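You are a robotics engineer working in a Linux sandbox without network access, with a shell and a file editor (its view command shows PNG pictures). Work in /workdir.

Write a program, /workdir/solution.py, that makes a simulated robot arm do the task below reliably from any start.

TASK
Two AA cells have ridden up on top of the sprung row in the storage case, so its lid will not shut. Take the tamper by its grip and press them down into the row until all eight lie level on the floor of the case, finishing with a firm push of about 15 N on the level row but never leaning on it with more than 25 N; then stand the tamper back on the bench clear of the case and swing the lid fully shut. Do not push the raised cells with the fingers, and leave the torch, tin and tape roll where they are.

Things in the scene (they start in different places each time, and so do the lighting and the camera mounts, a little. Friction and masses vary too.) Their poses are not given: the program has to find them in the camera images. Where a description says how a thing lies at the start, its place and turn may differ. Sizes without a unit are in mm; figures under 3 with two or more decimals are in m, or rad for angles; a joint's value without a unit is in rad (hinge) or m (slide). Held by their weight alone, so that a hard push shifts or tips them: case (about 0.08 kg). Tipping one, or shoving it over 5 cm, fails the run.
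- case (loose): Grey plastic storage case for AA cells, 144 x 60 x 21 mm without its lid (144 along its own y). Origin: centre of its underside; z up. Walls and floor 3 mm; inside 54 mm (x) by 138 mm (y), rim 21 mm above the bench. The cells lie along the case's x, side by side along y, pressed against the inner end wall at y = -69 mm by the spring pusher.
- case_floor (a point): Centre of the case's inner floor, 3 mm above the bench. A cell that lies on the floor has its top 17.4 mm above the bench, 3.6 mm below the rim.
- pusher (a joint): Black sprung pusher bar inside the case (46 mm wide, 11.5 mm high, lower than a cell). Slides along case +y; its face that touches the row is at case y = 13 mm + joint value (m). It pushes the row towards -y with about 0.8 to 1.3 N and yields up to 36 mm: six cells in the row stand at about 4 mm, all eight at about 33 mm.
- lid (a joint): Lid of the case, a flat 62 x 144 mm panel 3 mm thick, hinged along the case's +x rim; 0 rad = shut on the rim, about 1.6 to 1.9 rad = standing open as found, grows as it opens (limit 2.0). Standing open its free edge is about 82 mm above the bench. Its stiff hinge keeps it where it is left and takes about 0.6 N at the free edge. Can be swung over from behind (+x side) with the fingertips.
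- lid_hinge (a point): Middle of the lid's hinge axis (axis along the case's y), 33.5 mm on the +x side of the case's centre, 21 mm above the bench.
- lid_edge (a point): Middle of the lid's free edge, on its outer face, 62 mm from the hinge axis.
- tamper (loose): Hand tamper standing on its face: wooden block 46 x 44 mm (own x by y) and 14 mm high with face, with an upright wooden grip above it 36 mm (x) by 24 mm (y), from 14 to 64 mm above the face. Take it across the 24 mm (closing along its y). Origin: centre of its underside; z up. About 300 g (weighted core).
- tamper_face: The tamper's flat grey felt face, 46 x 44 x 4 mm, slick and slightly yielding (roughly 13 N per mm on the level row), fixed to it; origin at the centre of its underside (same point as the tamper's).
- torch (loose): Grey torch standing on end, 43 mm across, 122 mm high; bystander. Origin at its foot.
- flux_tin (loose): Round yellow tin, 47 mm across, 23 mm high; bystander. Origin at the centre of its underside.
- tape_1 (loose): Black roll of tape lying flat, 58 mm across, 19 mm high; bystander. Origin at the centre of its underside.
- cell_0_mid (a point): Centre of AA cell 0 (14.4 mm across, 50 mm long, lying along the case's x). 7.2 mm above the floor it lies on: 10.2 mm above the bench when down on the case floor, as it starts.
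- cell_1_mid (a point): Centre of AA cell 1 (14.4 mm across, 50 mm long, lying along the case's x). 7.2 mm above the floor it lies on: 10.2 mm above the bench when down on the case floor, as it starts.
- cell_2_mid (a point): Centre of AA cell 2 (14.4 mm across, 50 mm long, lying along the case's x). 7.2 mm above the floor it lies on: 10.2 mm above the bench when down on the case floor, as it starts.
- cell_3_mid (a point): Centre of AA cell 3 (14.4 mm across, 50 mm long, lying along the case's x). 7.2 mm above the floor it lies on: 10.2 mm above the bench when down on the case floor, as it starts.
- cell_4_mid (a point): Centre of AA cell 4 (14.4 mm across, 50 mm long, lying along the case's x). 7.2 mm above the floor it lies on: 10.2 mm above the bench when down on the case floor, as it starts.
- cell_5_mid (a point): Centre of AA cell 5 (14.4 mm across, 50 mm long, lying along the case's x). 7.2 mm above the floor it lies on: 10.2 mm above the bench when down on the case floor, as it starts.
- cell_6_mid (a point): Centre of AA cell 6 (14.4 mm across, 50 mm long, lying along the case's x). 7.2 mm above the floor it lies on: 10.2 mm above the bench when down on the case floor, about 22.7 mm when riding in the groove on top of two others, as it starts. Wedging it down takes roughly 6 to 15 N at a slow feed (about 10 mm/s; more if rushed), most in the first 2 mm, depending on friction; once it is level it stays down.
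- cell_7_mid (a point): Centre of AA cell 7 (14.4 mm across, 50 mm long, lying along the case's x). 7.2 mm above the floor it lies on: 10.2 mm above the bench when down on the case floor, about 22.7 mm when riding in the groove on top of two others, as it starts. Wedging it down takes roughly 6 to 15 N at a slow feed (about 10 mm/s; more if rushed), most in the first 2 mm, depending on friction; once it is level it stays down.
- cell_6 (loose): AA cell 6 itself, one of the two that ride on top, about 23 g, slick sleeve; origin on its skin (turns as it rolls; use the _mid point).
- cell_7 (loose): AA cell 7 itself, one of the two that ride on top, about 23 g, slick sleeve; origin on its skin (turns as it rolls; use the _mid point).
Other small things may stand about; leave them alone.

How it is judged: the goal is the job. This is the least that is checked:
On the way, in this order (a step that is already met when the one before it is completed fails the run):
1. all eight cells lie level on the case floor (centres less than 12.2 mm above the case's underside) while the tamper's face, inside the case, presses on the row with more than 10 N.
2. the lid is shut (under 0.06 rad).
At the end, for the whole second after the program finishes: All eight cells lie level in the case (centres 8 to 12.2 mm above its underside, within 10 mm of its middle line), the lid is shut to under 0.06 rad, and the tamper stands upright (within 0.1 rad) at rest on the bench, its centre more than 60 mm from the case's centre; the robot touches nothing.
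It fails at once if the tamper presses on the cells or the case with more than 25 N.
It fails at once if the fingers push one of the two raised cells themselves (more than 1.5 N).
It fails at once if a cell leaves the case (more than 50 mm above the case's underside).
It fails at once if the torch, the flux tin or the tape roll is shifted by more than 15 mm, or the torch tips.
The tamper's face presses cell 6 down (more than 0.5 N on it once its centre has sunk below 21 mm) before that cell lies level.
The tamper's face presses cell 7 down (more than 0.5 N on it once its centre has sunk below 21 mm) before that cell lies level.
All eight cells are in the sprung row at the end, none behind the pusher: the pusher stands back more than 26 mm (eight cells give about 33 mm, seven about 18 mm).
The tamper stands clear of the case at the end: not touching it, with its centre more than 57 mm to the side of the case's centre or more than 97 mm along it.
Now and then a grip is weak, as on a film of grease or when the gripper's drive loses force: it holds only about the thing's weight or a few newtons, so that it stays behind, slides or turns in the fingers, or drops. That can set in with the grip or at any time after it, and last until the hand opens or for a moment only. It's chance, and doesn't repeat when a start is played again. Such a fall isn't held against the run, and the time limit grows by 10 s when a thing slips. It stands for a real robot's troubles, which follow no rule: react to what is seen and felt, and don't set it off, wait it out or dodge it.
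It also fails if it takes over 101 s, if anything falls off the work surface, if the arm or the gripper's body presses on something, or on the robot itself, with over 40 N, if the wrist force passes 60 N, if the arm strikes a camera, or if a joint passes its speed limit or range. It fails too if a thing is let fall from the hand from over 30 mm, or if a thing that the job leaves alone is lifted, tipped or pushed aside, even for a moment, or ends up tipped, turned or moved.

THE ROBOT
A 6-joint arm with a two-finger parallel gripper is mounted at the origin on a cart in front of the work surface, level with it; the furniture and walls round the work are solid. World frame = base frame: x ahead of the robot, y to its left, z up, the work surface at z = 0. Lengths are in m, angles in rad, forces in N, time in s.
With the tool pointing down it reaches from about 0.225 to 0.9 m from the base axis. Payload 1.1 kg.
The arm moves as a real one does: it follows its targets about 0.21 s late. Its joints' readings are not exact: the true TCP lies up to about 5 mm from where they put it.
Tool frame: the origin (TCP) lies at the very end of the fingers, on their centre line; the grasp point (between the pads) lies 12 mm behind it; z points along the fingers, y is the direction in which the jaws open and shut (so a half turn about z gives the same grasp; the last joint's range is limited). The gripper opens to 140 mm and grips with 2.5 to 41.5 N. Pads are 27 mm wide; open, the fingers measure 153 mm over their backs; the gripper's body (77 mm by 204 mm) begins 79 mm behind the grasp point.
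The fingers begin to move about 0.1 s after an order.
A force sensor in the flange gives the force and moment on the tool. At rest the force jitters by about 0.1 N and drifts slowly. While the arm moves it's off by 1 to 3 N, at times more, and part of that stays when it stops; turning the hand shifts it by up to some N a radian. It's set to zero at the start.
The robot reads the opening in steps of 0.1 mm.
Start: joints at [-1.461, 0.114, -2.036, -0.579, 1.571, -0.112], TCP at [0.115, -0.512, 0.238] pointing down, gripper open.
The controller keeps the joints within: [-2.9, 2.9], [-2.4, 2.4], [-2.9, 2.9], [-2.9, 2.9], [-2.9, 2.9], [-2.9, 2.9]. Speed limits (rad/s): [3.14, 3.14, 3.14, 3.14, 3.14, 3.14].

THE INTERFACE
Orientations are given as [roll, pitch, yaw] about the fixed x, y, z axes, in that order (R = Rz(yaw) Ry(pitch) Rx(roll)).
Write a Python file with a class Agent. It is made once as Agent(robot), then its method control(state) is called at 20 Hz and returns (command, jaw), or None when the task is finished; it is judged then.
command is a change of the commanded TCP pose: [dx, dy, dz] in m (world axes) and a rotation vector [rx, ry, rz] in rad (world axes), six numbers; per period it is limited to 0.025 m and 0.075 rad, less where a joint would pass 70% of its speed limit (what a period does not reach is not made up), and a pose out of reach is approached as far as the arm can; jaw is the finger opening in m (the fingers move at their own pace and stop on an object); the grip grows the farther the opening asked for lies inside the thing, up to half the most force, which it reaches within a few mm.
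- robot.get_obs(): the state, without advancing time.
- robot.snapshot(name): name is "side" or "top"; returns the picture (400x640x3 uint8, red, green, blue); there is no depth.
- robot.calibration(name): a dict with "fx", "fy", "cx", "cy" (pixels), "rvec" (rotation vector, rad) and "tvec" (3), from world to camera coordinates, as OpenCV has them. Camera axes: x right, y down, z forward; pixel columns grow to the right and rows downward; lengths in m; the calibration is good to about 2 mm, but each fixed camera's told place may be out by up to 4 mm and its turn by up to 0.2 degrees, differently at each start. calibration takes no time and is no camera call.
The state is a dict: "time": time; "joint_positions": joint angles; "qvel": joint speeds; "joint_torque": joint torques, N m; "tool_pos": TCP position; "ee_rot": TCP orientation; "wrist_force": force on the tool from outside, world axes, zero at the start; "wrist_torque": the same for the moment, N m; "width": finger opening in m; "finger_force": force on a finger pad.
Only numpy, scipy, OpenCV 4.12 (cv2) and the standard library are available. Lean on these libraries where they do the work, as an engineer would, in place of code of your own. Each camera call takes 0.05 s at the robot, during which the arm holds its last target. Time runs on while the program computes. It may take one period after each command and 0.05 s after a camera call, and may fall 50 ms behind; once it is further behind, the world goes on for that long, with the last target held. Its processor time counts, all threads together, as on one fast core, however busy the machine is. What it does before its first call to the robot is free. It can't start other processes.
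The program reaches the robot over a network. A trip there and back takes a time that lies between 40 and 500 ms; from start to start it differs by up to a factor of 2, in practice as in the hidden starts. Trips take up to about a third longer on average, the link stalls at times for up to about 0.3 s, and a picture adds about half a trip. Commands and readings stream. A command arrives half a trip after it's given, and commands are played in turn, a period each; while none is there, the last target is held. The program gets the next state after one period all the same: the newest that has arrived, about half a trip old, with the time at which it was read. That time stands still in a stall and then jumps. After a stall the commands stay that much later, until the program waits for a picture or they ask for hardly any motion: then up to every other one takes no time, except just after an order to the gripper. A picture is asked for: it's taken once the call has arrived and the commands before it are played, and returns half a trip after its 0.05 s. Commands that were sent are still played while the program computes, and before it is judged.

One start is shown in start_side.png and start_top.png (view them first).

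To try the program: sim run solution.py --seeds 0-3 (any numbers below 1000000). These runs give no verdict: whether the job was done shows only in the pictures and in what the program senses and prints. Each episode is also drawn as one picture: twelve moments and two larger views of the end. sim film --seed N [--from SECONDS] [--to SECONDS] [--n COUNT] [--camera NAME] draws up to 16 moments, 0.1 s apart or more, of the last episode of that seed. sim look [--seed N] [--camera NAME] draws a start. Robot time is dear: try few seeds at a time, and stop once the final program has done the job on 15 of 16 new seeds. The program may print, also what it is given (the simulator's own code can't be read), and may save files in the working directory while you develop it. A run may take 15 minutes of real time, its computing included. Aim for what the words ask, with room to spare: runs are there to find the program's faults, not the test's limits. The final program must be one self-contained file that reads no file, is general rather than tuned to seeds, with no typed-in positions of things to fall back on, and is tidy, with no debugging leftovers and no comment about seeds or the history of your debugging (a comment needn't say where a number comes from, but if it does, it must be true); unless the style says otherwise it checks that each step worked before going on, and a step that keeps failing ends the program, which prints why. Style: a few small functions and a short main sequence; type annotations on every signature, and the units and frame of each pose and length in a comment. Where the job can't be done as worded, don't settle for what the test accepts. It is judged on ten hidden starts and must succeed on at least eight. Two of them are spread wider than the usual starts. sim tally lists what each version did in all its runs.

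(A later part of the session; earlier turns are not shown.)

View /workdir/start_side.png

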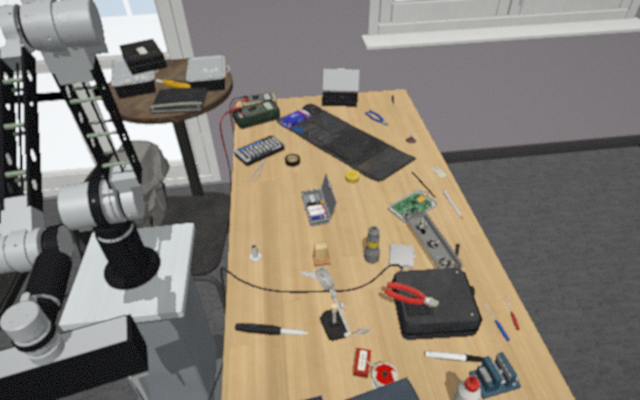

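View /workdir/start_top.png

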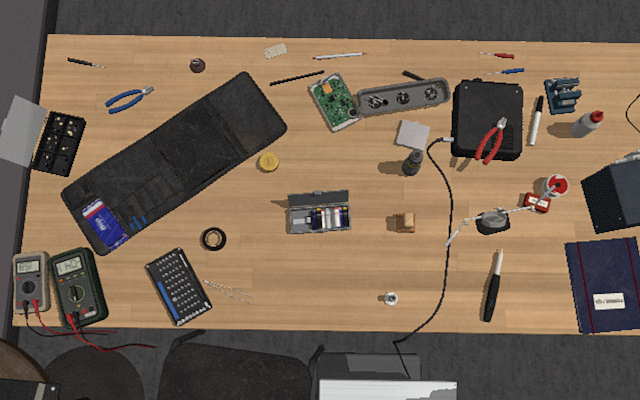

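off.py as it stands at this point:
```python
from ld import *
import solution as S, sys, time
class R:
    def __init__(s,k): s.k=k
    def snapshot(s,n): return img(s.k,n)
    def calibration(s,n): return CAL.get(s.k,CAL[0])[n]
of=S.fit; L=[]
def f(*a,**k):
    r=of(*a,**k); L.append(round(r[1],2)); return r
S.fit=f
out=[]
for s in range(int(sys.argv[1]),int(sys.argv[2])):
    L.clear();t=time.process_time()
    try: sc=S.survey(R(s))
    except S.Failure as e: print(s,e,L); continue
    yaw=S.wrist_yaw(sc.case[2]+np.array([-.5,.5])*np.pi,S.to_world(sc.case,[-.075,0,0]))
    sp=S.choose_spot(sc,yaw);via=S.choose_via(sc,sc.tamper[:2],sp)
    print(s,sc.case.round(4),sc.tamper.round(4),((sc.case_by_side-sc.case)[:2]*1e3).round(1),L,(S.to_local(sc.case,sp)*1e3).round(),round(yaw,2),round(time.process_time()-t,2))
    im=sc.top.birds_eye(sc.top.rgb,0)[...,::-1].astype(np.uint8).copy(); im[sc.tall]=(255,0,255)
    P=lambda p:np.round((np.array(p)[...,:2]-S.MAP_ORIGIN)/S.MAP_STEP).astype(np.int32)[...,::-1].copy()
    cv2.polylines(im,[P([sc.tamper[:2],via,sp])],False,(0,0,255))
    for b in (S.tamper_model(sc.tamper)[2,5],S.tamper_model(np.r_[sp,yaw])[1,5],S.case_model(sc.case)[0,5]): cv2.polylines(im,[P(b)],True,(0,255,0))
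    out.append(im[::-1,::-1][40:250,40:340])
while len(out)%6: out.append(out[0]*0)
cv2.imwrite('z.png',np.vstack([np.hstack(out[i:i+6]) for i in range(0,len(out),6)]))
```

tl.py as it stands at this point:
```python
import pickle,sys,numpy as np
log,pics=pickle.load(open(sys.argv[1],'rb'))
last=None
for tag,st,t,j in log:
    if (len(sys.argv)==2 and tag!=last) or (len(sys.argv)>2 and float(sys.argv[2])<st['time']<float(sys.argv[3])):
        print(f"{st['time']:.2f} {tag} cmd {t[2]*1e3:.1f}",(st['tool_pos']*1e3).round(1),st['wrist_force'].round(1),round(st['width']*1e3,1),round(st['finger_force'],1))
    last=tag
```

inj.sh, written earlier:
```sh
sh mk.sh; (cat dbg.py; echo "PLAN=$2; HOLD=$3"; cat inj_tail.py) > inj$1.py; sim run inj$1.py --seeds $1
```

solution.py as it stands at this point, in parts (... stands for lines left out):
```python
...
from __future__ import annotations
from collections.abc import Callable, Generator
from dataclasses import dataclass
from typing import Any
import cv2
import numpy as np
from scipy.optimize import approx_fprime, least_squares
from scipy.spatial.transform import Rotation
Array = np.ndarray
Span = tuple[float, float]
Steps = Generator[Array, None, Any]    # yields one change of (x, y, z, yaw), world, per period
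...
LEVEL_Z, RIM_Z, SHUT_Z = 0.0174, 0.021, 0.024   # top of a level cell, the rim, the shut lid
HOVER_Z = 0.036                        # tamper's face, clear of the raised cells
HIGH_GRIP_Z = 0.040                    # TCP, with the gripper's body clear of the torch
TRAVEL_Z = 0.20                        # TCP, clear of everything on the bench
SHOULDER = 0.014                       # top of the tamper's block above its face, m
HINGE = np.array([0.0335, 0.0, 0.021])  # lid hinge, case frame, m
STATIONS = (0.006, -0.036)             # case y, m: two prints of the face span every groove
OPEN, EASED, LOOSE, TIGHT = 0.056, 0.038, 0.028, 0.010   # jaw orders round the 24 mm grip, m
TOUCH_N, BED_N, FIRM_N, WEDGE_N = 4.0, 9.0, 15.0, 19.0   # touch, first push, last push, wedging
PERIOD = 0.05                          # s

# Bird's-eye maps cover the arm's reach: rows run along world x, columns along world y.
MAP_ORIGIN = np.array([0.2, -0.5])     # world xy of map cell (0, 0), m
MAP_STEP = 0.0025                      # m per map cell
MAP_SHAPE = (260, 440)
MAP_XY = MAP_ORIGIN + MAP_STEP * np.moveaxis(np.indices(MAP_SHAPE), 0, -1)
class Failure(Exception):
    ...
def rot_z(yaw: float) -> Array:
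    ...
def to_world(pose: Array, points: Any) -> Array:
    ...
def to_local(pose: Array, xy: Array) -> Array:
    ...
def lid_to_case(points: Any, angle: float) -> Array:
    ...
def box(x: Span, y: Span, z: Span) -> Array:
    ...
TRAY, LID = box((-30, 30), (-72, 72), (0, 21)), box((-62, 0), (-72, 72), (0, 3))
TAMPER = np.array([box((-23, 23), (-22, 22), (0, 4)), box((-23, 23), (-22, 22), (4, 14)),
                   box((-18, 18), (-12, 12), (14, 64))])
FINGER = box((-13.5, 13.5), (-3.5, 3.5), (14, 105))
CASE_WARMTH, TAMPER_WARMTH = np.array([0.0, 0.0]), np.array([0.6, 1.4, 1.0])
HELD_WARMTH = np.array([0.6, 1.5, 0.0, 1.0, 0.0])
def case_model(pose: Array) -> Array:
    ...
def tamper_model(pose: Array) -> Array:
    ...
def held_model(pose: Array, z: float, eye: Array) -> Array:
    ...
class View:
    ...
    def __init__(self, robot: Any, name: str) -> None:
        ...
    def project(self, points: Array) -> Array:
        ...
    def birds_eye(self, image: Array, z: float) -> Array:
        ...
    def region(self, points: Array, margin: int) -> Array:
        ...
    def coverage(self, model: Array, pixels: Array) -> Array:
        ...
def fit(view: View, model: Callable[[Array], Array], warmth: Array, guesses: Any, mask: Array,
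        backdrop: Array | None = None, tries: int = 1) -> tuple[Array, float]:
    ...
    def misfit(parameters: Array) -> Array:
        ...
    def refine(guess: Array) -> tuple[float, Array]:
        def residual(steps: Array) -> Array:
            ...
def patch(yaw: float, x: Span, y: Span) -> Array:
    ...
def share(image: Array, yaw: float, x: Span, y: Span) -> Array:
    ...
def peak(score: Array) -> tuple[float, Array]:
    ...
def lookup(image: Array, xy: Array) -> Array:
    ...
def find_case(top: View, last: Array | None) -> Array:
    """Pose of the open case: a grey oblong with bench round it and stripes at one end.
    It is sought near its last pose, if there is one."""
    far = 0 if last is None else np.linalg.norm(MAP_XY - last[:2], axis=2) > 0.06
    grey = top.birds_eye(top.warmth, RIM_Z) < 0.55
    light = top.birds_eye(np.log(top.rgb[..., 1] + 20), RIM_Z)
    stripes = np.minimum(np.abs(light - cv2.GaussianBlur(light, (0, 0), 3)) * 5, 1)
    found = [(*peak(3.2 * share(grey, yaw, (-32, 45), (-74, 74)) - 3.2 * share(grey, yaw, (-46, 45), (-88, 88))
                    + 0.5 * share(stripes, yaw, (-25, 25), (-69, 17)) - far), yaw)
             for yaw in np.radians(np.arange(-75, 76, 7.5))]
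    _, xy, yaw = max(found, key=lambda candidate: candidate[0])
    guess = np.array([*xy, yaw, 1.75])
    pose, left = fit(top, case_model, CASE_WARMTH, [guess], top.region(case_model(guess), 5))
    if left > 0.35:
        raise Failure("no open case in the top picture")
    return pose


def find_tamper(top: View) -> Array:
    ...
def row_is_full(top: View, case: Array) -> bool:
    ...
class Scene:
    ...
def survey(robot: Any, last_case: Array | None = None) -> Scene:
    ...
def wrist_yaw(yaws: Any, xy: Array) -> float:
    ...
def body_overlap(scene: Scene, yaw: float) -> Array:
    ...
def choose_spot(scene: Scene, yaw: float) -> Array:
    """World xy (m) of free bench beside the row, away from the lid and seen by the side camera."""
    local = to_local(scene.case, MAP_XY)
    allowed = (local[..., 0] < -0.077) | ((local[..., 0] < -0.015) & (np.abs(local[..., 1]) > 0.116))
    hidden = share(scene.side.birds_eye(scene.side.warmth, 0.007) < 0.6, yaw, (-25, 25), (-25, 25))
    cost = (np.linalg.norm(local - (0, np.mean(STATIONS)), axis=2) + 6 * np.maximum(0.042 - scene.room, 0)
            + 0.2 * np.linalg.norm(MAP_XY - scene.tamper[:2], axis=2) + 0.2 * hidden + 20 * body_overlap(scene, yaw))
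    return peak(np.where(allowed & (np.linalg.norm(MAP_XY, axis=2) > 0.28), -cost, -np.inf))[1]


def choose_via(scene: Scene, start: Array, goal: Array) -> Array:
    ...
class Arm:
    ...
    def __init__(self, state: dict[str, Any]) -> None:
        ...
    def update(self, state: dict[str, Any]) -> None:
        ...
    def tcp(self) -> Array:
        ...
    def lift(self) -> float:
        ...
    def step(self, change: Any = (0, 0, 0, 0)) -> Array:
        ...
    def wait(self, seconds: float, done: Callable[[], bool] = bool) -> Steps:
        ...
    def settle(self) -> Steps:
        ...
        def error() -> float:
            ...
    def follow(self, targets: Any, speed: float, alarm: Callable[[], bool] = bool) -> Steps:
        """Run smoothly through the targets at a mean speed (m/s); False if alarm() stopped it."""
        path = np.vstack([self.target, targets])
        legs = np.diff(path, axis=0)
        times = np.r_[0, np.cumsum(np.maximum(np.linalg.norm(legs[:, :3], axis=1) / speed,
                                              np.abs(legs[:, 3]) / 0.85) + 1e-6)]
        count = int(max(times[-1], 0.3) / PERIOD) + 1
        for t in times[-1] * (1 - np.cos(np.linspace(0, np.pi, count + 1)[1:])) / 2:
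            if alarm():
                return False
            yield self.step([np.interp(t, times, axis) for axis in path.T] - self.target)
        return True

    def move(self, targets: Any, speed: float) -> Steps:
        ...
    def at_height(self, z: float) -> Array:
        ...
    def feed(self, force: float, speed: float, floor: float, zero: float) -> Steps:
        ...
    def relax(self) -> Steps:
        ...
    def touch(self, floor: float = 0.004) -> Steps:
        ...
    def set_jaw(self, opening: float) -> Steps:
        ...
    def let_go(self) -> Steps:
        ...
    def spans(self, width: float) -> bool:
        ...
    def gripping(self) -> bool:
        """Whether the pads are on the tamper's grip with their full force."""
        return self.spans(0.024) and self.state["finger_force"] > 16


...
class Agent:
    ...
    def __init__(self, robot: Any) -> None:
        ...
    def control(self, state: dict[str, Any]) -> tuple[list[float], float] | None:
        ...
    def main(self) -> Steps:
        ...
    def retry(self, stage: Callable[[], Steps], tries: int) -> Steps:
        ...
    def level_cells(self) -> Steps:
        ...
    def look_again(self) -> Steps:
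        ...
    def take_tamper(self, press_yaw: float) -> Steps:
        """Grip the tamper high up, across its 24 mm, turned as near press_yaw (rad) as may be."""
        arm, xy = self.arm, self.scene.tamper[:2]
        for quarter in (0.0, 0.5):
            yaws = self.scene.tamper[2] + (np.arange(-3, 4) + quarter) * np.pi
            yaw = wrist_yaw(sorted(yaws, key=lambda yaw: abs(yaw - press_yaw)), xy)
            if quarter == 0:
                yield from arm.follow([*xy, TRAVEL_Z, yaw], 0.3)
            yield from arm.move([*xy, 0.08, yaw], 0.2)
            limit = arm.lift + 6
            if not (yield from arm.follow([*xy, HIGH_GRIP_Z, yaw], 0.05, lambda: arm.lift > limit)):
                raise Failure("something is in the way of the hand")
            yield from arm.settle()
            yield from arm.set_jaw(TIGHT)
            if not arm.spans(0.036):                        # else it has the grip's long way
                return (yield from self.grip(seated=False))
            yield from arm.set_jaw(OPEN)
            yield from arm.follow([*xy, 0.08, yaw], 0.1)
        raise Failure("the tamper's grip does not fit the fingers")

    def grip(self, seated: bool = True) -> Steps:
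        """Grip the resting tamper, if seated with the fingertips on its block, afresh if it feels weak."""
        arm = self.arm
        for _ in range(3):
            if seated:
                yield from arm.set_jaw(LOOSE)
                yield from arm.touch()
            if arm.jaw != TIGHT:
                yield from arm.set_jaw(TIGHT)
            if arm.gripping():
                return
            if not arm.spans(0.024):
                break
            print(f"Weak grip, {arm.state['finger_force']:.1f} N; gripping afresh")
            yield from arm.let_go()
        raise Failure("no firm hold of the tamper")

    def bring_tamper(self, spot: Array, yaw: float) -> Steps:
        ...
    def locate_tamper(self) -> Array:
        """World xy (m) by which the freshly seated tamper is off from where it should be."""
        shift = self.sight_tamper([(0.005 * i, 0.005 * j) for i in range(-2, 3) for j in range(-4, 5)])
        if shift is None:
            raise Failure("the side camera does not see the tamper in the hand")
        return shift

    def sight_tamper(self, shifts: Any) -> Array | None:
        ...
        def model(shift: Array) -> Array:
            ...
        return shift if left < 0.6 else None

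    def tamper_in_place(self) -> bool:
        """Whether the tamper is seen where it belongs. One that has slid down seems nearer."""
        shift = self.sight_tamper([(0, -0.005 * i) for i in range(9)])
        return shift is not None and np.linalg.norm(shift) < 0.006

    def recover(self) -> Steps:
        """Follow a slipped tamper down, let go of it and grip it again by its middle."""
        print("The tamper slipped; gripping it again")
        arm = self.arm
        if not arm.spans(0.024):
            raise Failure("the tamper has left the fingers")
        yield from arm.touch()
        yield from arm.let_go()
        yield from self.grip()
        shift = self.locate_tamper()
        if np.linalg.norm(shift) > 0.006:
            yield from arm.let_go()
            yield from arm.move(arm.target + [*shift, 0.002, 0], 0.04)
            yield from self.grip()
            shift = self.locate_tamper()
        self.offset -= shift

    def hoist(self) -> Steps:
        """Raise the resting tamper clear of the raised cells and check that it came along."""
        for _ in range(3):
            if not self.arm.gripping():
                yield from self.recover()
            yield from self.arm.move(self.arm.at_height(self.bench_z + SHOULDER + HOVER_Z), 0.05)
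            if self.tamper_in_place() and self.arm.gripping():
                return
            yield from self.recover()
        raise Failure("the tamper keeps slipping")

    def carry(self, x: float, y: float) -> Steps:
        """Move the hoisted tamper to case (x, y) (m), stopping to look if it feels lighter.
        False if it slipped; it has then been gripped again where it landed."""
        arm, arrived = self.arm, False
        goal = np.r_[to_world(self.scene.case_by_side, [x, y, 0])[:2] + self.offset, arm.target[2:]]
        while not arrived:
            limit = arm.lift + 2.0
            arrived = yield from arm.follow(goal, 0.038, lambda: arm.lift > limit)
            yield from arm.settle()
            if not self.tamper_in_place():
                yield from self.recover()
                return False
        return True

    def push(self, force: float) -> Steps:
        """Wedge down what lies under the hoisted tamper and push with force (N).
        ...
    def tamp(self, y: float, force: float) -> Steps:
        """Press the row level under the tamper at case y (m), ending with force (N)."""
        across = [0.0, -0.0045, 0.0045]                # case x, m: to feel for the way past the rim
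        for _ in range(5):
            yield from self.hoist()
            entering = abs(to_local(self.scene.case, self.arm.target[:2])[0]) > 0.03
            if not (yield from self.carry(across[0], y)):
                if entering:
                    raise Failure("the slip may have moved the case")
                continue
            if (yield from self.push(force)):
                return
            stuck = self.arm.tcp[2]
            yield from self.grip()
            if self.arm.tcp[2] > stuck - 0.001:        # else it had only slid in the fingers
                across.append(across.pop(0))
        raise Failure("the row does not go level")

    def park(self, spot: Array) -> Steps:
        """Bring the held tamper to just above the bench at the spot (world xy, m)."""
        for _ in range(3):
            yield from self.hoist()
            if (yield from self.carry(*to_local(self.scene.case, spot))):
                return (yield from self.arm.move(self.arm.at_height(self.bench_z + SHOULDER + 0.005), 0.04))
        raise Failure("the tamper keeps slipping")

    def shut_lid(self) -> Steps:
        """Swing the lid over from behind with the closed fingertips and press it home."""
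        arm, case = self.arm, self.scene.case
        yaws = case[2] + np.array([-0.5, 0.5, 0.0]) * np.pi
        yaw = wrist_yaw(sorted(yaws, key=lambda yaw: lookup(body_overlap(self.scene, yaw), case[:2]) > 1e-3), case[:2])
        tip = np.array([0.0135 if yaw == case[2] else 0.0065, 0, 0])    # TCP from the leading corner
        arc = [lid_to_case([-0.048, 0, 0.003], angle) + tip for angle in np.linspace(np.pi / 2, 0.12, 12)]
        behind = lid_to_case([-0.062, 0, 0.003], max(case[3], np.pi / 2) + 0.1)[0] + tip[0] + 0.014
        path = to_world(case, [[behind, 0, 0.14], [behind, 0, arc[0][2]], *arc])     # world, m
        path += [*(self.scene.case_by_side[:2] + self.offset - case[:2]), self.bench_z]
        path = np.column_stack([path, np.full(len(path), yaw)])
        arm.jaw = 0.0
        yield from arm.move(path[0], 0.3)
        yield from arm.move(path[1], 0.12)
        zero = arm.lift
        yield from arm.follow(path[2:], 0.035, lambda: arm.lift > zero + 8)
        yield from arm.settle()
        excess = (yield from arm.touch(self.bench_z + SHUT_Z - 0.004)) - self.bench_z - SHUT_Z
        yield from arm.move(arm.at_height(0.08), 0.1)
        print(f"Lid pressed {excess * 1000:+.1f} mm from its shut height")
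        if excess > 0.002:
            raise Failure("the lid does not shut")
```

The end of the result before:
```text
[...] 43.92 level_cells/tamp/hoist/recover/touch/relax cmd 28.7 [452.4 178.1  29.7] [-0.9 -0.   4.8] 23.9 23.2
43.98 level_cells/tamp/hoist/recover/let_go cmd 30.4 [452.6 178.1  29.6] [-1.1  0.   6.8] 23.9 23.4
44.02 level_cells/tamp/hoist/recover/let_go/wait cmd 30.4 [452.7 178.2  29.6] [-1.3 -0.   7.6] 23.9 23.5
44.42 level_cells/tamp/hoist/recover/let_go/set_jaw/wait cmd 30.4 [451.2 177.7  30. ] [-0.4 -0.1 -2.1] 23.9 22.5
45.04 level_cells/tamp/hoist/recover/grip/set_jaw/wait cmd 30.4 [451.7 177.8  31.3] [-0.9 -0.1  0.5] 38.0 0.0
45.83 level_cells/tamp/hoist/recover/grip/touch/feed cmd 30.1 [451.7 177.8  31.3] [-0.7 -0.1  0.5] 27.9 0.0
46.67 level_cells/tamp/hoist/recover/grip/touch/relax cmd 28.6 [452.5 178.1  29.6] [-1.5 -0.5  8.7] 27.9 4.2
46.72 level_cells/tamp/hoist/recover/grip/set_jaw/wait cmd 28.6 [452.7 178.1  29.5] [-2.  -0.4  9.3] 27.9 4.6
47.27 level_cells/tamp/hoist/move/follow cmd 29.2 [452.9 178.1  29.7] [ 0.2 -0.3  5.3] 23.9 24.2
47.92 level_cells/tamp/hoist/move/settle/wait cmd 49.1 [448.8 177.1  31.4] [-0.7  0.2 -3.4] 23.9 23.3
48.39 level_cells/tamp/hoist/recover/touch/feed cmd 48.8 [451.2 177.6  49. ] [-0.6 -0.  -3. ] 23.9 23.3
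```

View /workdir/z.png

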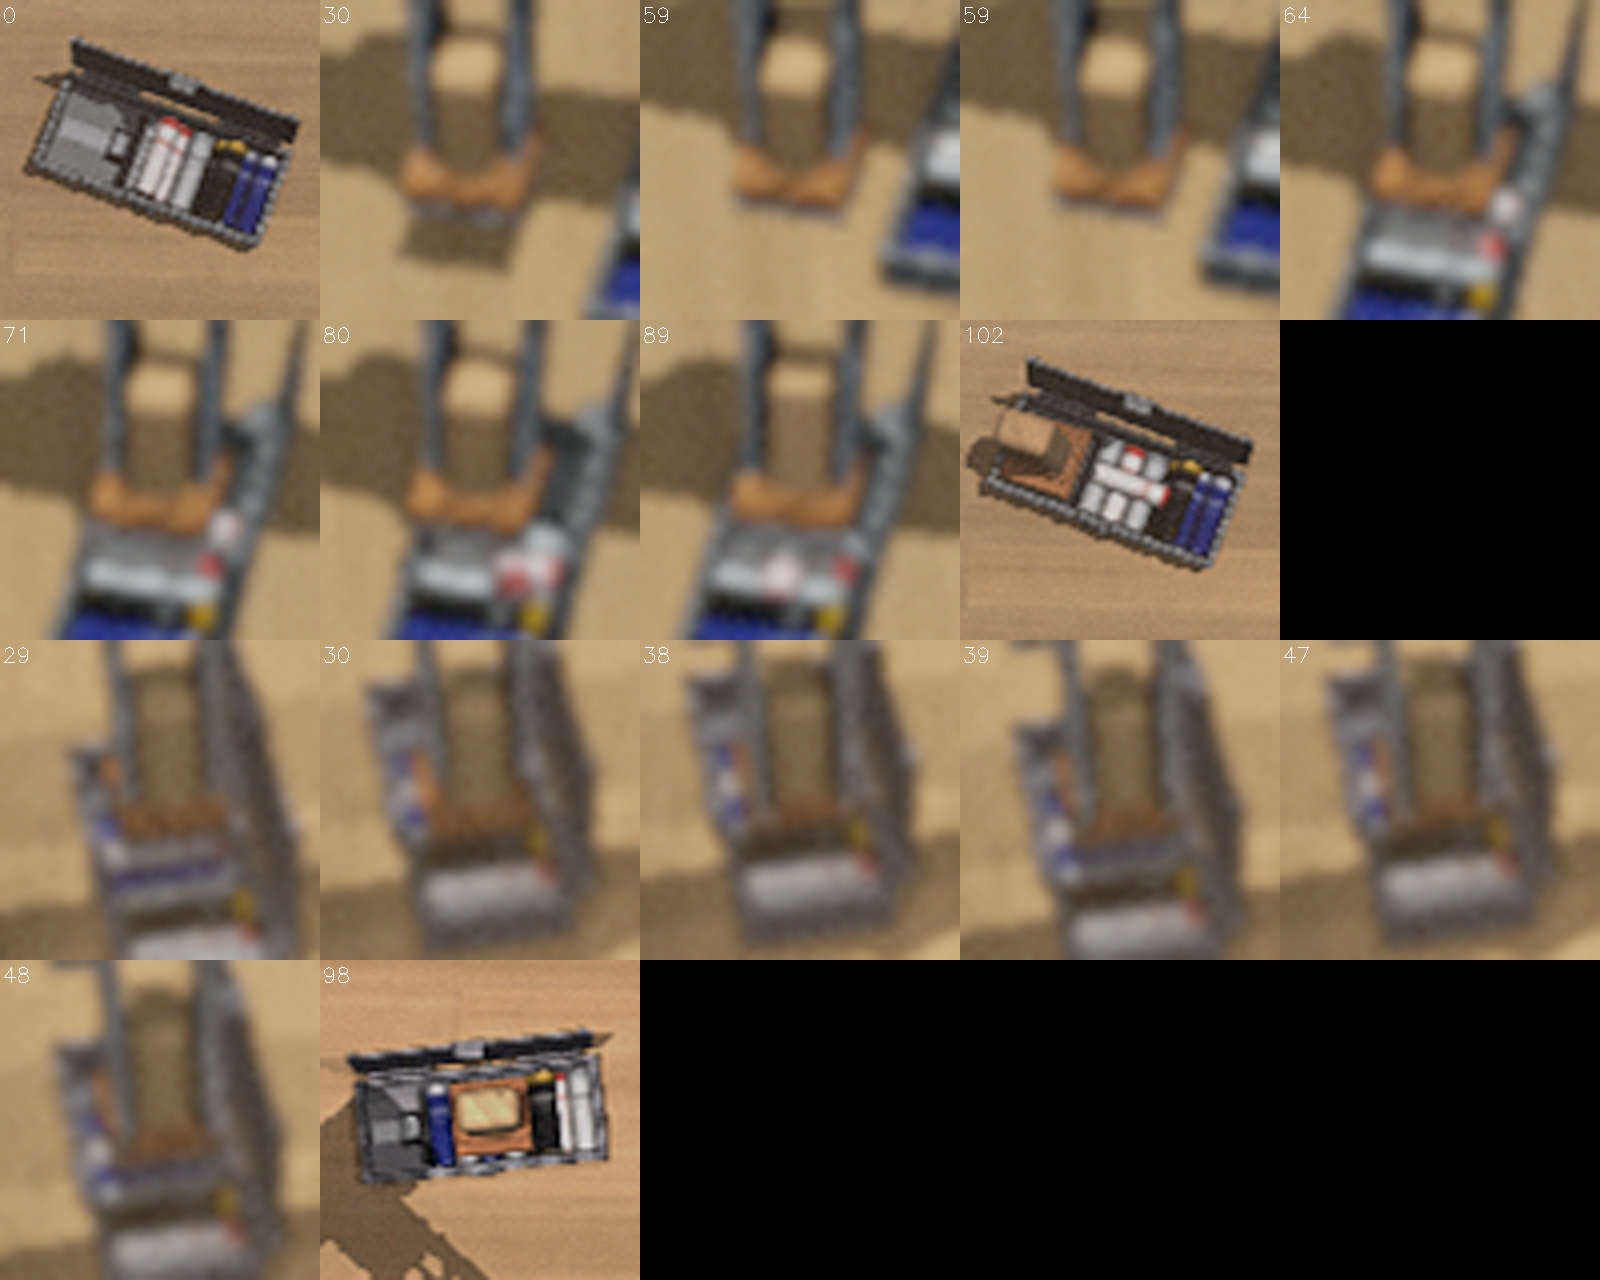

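```bash
cd /workdir; python - <<'E'
s=open('solution.py').read()
def rep(a,b):
    global s
    assert s.count(a)==1,a
    s=s.replace(a,b)
def between(a,b,new):
    global s
    i=s.index(a);j=s.index(b,i) if b else len(s)
    s=s[:i]+new+s[j:]
rep('["finger_force"] > 16','["finger_force"] > 19.3')
rep("    if left > 0.35:","    if left > 0.5:")
rep("OPEN, EASED,","""# The way in, case (x, y) in m: over the empty end, where a slipping tamper cannot shove a cell.
WAY_IN = [(-0.066, 0.038), (0.0, 0.038)]
OPEN, EASED,""")
rep("local - (0, np.mean(STATIONS))","local - WAY_IN[1]")
rep("free bench beside the row, away from the lid and seen by the side camera","free bench by the way in, away from the lid and seen by the side camera")
rep("+ 0.2 * np.linalg.norm(MAP_XY - scene.tamper","+ 0.1 * np.linalg.norm(MAP_XY - scene.tamper")
rep("Whether the tamper is seen where it belongs. One","Whether the tamper is held firmly and seen where it belongs. One")
rep("return shift is not None and np.linalg.norm(shift) < 0.006","return self.arm.gripping() and shift is not None and np.linalg.norm(shift) < 0.006")
rep("the freshly seated tamper is off","the freshly gripped tamper is off")
between("    def recover","    def push(",'''    def recover(self) -> Steps:
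        """Follow a slipping tamper down, let go, grip it again, hoist it and see where it now sits."""
        arm = self.arm
        for _ in range(3):
            if not arm.spans(0.024):
                raise Failure("the tamper has left the fingers")
            print("The tamper is slipping; gripping it again")
            yield from arm.touch()
            yield from arm.let_go()
            empty = arm.lift
            yield from self.grip()
            yield from arm.move(arm.at_height(self.bench_z + SHOULDER + HOVER_Z), 0.05)
            if arm.gripping() and arm.lift < empty - LIGHTER_N:
                self.offset -= self.locate_tamper()
                return
        raise Failure("the tamper keeps slipping")

    def hoist(self) -> Steps:
        """Raise the tamper clear of the raised cells and make sure that it came along."""
        if self.arm.gripping():
            yield from self.arm.move(self.arm.at_height(self.bench_z + SHOULDER + HOVER_Z), 0.05)
        if not self.tamper_in_place():
            yield from self.recover()

    def carry(self, x: float, y: float) -> Steps:
        """Move the hoisted tamper to case (x, y) (m), stopping to look if it feels light or loose.
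        False if it slipped on the way; it has then been hoisted again where it landed."""
        arm, arrived = self.arm, False
        goal = np.r_[to_world(self.scene.case_by_side, [x, y, 0])[:2] + self.offset, arm.target[2:]]
        while not arrived:
            limit = arm.lift + LIGHTER_N
            arrived = yield from arm.follow(goal, 0.04, lambda: arm.lift > limit or not arm.gripping())
            yield from arm.settle()
            if not self.tamper_in_place():
                yield from self.recover()
                return False
        return True

''')
rep("PERIOD = 0.05 ","LIGHTER_N = 1.8                        # most of the tamper's weight\nPERIOD = 0.05 ")
between("    def carry(","    def push(",'''    def carry(self, route: list[Span]) -> Steps:
        """Take the hoisted tamper through case (x, y) points (m), stopping to look if it feels light
        or loose. False if it slipped on the way; it has then been hoisted again where it landed."""
        arm = self.arm
        goals = [np.r_[to_world(self.scene.case_by_side, [*point, 0])[:2] + self.offset, arm.target[2:]]
                 for point in route]
        while goals:
            limit = arm.lift + LIGHTER_N
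            goals = yield from arm.follow(goals, 0.04, lambda: arm.lift > limit or not arm.gripping())
            yield from arm.settle()
            if not self.tamper_in_place():
                yield from self.recover()
                return False
        return True

''')
rep('''at a mean speed (m/s); False if alarm() stopped it."""''','''at a mean speed (m/s), unless alarm() stops it.
        Returns the targets not reached."""''')
rep('''            if alarm():
                return False
''','''            if alarm():
                return list(path[times >= t])
''')
rep('''path.T] - self.target)
        return True''','''path.T] - self.target)
        return []''')
rep("if not (yield from arm.follow([*xy, HIGH_GRIP_Z","if (yield from arm.follow([*xy, HIGH_GRIP_Z")
between("        for _ in range(5):\n            yield from self.hoist()","            if (yield from self.push",'''        for _ in range(5):
            yield from self.hoist()
            outside = np.any(np.abs(to_local(self.scene.case, self.arm.target[:2])) > (0.04, 0.08))
            if not (yield from self.carry([*(WAY_IN if outside else []), (across[0], y)])):
                if outside:
                    raise Failure("the slip may have moved the case")
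                continue
''')
between("        for _ in range(3):\n            yield from self.hoist()","    def shut_lid",'''        yield from self.hoist()
        for _ in range(3):
            if (yield from self.carry([tuple(to_local(self.scene.case, spot))])):
                return (yield from self.arm.move(self.arm.at_height(self.bench_z + SHOULDER + 0.005), 0.04))
        raise Failure("the tamper keeps slipping")

''')
open('solution.py','w').write(s)
E
export OMP_NUM_THREADS=1 OPENBLAS_NUM_THREADS=1; python off.py 0 28 | awk '{print $1,$(NF-3),$(NF-2)}' | tr '\n' ';'
rm data/run_*; sh inj.sh 21 "[('tamp/carry/follow',1,20)]" 20; sh inj.sh 22 "[('tamp/carry/follow',2,8)]" 20;  sh inj.sh 23 "[('tamp/carry/follow',1,34)]" 20
```

View /workdir/z.png

```text
0 [-77. 33.];1 [-77. 24.];2 [-77. 33.];3 [-77. 37.];4 [-77. 30.];5 [-77. 37.];6 [-77. 33.];7 [-77. 22.];8 [-78. 29.];9 [-77. 30.];10 [-77. 32.];11 [-79. -4.];12 [-77. 33.];13 [-77. 31.];14 [-77. 30.];15 [-77. 36.];16 [-77. 21.];17 [-77. 33.];18 [-77. 33.];19 [-77. 32.];20 [-77. 31.];21 [-77. 27.];22 [-77. 23.];23 [-78. 31.];24 [-78. 30.];25 [-77. 21.];26 [-77. 31.];27 [-77. 25.];seed 21: ran (96.57 s, 1.35 s of it while the program computed)
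  peaks (forces smoothed over 0.04 s; joint_speed as a share of its limit): {'wrist_N': 12.99, 'joint_speed': 0.52}
  printed:
    0.0 fit2 [567.1, 129.6, -328.6, 1633.5] 0.13
    0.0 fit3 [464.5, -54.2, 1113.1] 0.08
    0.0 fit2 [559.0, 125.4] 0.09
    16.6 fit5 [4.6, 4.0] 0.13
    18.1 fit5 [0.2, -0.7] 0.19
    INJECT tamp/carry/follow 19.3
    20.2 fit5 [-1.6, -12.8] 0.13
    The tamper is slipping; gripping it again
    28.4 fit5 [0.2, 2.0] 0.09
    29.3 fit5 [0.0, -0.5] 0.08
    31.4 fit5 [-0.6, -3.1] 0.17
    Trying again: the slip may have moved the case
    38.0 fit2 [567.1, 129.7, -328.3, 1633.0] 0.13
    38.0 fit3 [499.8, 174.9, 1263.6] 0.08
    38.0 fit2 [558.9, 125.2] 0.08
    51.6 fit5 [4.5, 2.9] 0.15
    53.1 fit5 [0.3, 0.9] 0.2
    56.5 fit5 [-0.6, -0.2] 0.05
    Pushed with 9.7 N, -0.5 mm from the level row
    63.9 fit5 [-0.2, 0.9] 0.05
    65.6 fit5 [-0.5, -1.2] 0.07
    Pushed with 14.9 N, -0.6 mm from the level row
    75.1 fit5 [0.7, 0.9] 0.1
    78.3 fit5 [-0.1, 0.2] 0.21
    84.9 fit2 [567.1, 129.7, -328.2, 1632.5] 0.16
    84.9 fit3 [499.7, 177.0, 1267.0] 0.09
    84.9 fit2 [558.9, 125.2] 0.11
    Lid pressed -0.5 mm from its shut height
    Done: cells level, tamper parked, lid shut
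    bench_z -1.4 offset [3.7 1.6]
seed 21 drawn, picture: /workdir/pics/film_49_21.png
1 run
seed 22: stopped at 101.01 s: out of time (101.01 s, 1.35 s of it while the program computed)
  peaks (forces smoothed over 0.04 s; joint_speed as a share of its limit): {'wrist_N': 16.01, 'joint_speed': 0.59}
  printed:
    0.0 fit2 [449.3, 198.6, 118.5, 1598.1] 0.09
    0.0 fit3 [572.5, -71.3, 611.5] 0.13
    0.0 fit2 [447.1, 206.6] 0.11
    Weak grip, 12.1 N; gripping afresh
    18.6 fit5 [0.1, -1.7] 0.08
    20.2 fit5 [0.4, 0.6] 0.11
    23.8 fit5 [1.2, 0.2] 0.06
    Pushed with 12.0 N, -0.7 mm from the level row
    31.0 fit5 [1.2, 0.6] 0.07
    INJECT tamp/carry/follow 31.6
    32.5 fit5 [1.7, -11.1] 0.06
    The tamper is slipping; gripping it again
    41.6 fit5 [1.3, 12.9] 0.1
    42.4 fit5 [-0.1, -0.0] 0.09
    43.7 fit5 [-0.1, -8.9] 0.06
    The tamper is slipping; gripping it again
    Trying again: no firm hold of the tamper
    55.2 fit2 [449.6, 198.5, 120.0, 1593.9] 0.32
    55.2 fit3 [448.8, 182.3, 2348.6] 0.2
    55.2 fit2 [446.0, 201.9] 0.64
    73.0 fit5 [1.4, 5.0] 0.13
    74.5 fit5 [0.1, 0.6] 0.14
    78.8 fit5 [-1.3, -2.4] 0.5
    Pushed with 15.1 N, -0.7 mm from the level row
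    86.6 fit5 [-1.1, -2.1] 0.49
    89.7 fit5 [-0.2, 0.1] 0.15
    96.2 fit2 [449.4, 198.5, 119.1, 1597.3] 0.1
    96.2 fit3 [368.7, 213.1, 1687.7] 0.06
    96.2 fit2 [447.3, 205.3] 0.14
    bench_z -1.0 offset [ 2.1 -8.4]
seed 22 drawn, picture: /workdir/pics/film_50_22.png
1 run
seed 23: stopped at 36.44 s: the force at the wrist passed 60 N (36.44 s, 0.92 s of it while the program computed)
  peaks (forces smoothed over 0.04 s; joint_speed as a share of its limit): {'wrist_N': 62.08, 'joint_speed': 0.41}
  printed:
    0.0 fit2 [594.0, 238.5, -316.8, 1625.1] 0.08
    0.0 fit3 [429.1, 78.6, 2223.7] 0.08
    0.0 fit2 [588.2, 243.5] 0.21
    17.1 fit5 [4.3, 4.5] 0.09
    18.8 fit5 [0.2, 0.7] 0.07
    INJECT tamp/carry/follow 20.8
    21.8 fit5 [6.0, 32.3] 0.28
    The tamper is slipping; gripping it again
    Trying again: no firm hold of the tamper
    30.6 fit2 [591.6, 236.3, -298.6, 1632.0] 0.26
    30.6 fit3 [688.0, -236.6, 1114.7] 0.18
    30.6 fit2 [585.7, 240.3] 0.27
    Trying again: something is in the way of the hand
seed 23 drawn, picture: /workdir/pics/film_51_23.png
1 run
```

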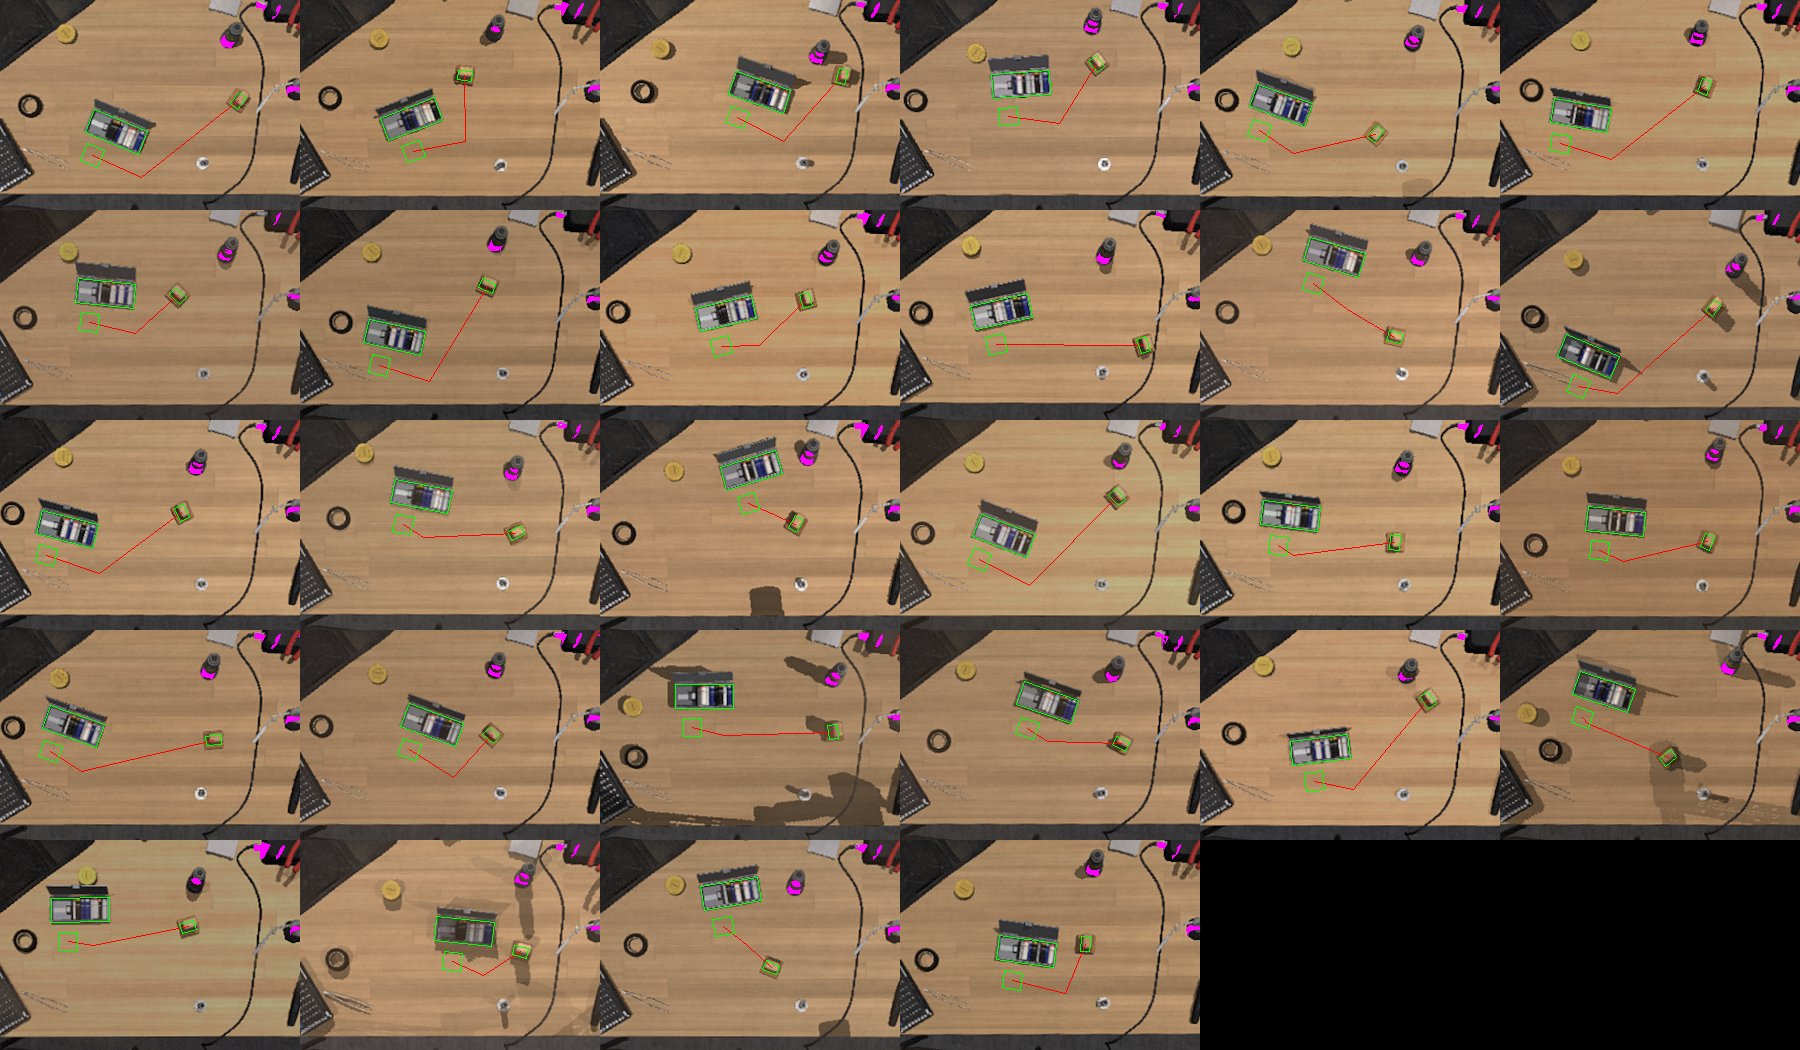

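```bash
cd /workdir; cat > pv.py <<'E'
import pickle,numpy as np,cv2,sys,solution as S
log,pics=pickle.load(open(sys.argv[1],'rb'));out=[]
for t0 in map(float,sys.argv[2:]):
    t,n,rgb,M,mod,p=next(q for q in pics if q[0]>=t0)
    q=mod@M[:,:3].T+M[:,3];q=q[...,:2]/q[...,2:];c=q[0].reshape(-1,2).mean(0).round().astype(int);N=40 if n==2 else 20;k=320//(2*N)
    L=np.log(cv2.GaussianBlur(rgb.astype('f'),(0,0),.7)+4);w=L[...,0]-L[...,2];w/=np.median(w[250:300,250:300]);r=L[...,0]-L[...,1];r-=np.median(r[250:300,250:300])
    col=[]
    for a in (rgb[...,::-1],np.dstack([np.clip(w*150,0,255)]*3),np.dstack([np.clip(r*400+128,0,255)]*3)):
        im=cv2.resize(a[c[1]-N:c[1]+N,c[0]-N:c[0]+N].astype(np.uint8),None,fx=k,fy=k,interpolation=cv2.INTER_CUBIC)
        if len(col)==1: cv2.polylines(im,list((((q[1]-c+N+.5)*k-.5)*16).round().astype(np.int32)),True,(0,255,0),1,cv2.LINE_AA,4)
        cv2.putText(im,f'{t:.0f}',(2,22),0,.7,(255,255,255));col.append(im)
    out.append(np.vstack(col))
cv2.imwrite('z.png',np.hstack(out))
E
python pv.py data/run_449.pkl 23 30 32 41 43 55; python tl.py data/run_449.pkl | awk '$1>31 && $1<53'| cut -c1-140
```

View /workdir/z.png

```text
31.04 level_cells/tamp/carry/follow cmd 49.0 [448.3 205.4  49.1] [ 0.   0.1 -3.2] 23.9 21.4
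31.99 level_cells/tamp/carry/settle/wait cmd 49.0 [450.6 194.4  50.2] [-0.5  0.5 -0.3] 24.2 21.0
32.49 level_cells/tamp/carry/recover/touch/feed cmd 48.7 [452.2 176.6  49.9] [0.  0.1 0.1] 24.3 21.0
37.27 level_cells/tamp/carry/recover/touch/relax cmd 28.7 [452.6 176.1  29.7] [-1.4  0.2  6.4] 24.3 21.0
37.32 level_cells/tamp/carry/recover/let_go cmd 30.4 [452.7 176.1  29.6] [-1.3  0.1  7.3] 24.3 21.0
37.36 level_cells/tamp/carry/recover/let_go/wait cmd 30.4 [452.8 176.2  29.6] [-1.5  0.4  8. ] 24.3 21.0
37.71 level_cells/tamp/carry/recover/let_go/set_jaw/wait cmd 30.4 [452.1 176.   29.9] [-0.   0.4  1.3] 24.3 21.0
38.42 level_cells/tamp/carry/recover/grip/set_jaw/wait cmd 30.4 [452.  175.9  31. ] [-0.5  0.2  0.8] 38.0 0.0
39.08 level_cells/tamp/carry/recover/grip/touch/feed cmd 30.1 [452.  175.9  31.1] [-0.4  0.2  0.5] 27.9 0.0
39.87 level_cells/tamp/carry/recover/grip/touch/relax cmd 28.6 [453.  176.2  29.6] [-1.9 -0.1  7.1] 27.9 3.5
39.89 level_cells/tamp/carry/recover/grip/set_jaw/wait cmd 28.6 [453.1 176.2  29.6] [-1.8 -0.1  7.2] 27.9 3.7
40.52 level_cells/tamp/carry/recover/move/follow cmd 29.2 [453.2 176.3  29.7] [0.3 0.1 4.7] 23.9 23.2
40.97 level_cells/tamp/carry/recover/move/settle/wait cmd 49.0 [450.4 175.5  30.1] [ 0.3  0.6 -3.1] 23.9 22.4
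41.58 level_cells/tamp/hoist/move/follow cmd 49.0 [451.7 175.8  49.1] [-0.7  0.2 -3.2] 23.9 22.4
42.10 level_cells/tamp/hoist/move/settle/wait cmd 49.0 [452.1 175.9  49.7] [-0.4  0.  -3.3] 23.9 22.4
42.40 level_cells/tamp/carry/follow cmd 49.0 [452.1 175.9  49.8] [-0.1  0.2 -3.2] 23.9 22.4
43.28 level_cells/tamp/carry/settle/wait cmd 49.0 [452.2 163.1  49.8] [-0.8  0.2 -3. ] 23.9 22.4
43.68 level_cells/tamp/carry/recover/touch/feed cmd 48.7 [452.3 151.5  49.8] [-0.4  0.4 -2.4] 23.9 22.4
46.02 level_cells/tamp/carry/recover/touch/relax cmd 40.9 [452.8 151.   41.9] [-1.3  0.2  3.2] 23.9 22.9
46.08 level_cells/tamp/carry/recover/let_go cmd 42.6 [452.9 151.1  41.8] [-1.5  0.2  4.2] 23.9 23.0
46.13 level_cells/tamp/carry/recover/let_go/wait cmd 42.6 [453.  151.1  41.7] [-1.3  0.9  4.6] 23.9 23.1
46.52 level_cells/tamp/carry/recover/let_go/set_jaw/wait cmd 42.6 [451.8 150.8  42.1] [-0.3  0.  -0.7] 23.9 22.5
47.18 level_cells/tamp/carry/recover/grip/set_jaw/wait cmd 42.6 [452.  150.9  43.3] [0.  0.2 1.2] 38.0 0.5
47.82 level_cells/tamp/carry/recover/grip/touch/feed cmd 42.3 [452.5 151.   43.6] [-0.3  0.3  2.2] 27.9 0.9
50.83 level_cells/tamp/carry/recover/grip/touch/relax cmd 31.2 [453.5 151.1  32.2] [ 0.6 -0.5  8. ] 27.9 4.0
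50.88 level_cells/tamp/carry/recover/grip/set_jaw/wait cmd 31.2 [453.5 151.2  32.1] [ 0.6 -0.2  8. ] 27.9 4.1
51.68 look_again/let_go cmd 32.9 [452.2 150.8  31.8] [-0.1  0.3  1.9] 10.1 4.9
51.73 look_again/let_go/wait cmd 32.9 [452.1 150.8  31.8] [-0.1  0.3  1.8] 10.1 4.9
52.10 look_again/let_go/set_jaw/wait cmd 32.9 [451.8 150.6  32.9] [-0.1 -0.2 -0.1] 10.1 0.1
52.93 look_again/follow cmd 35.2 [451.8 150.7  33.4] [-0.2  0.1  0.3] 38.0 0.0
```

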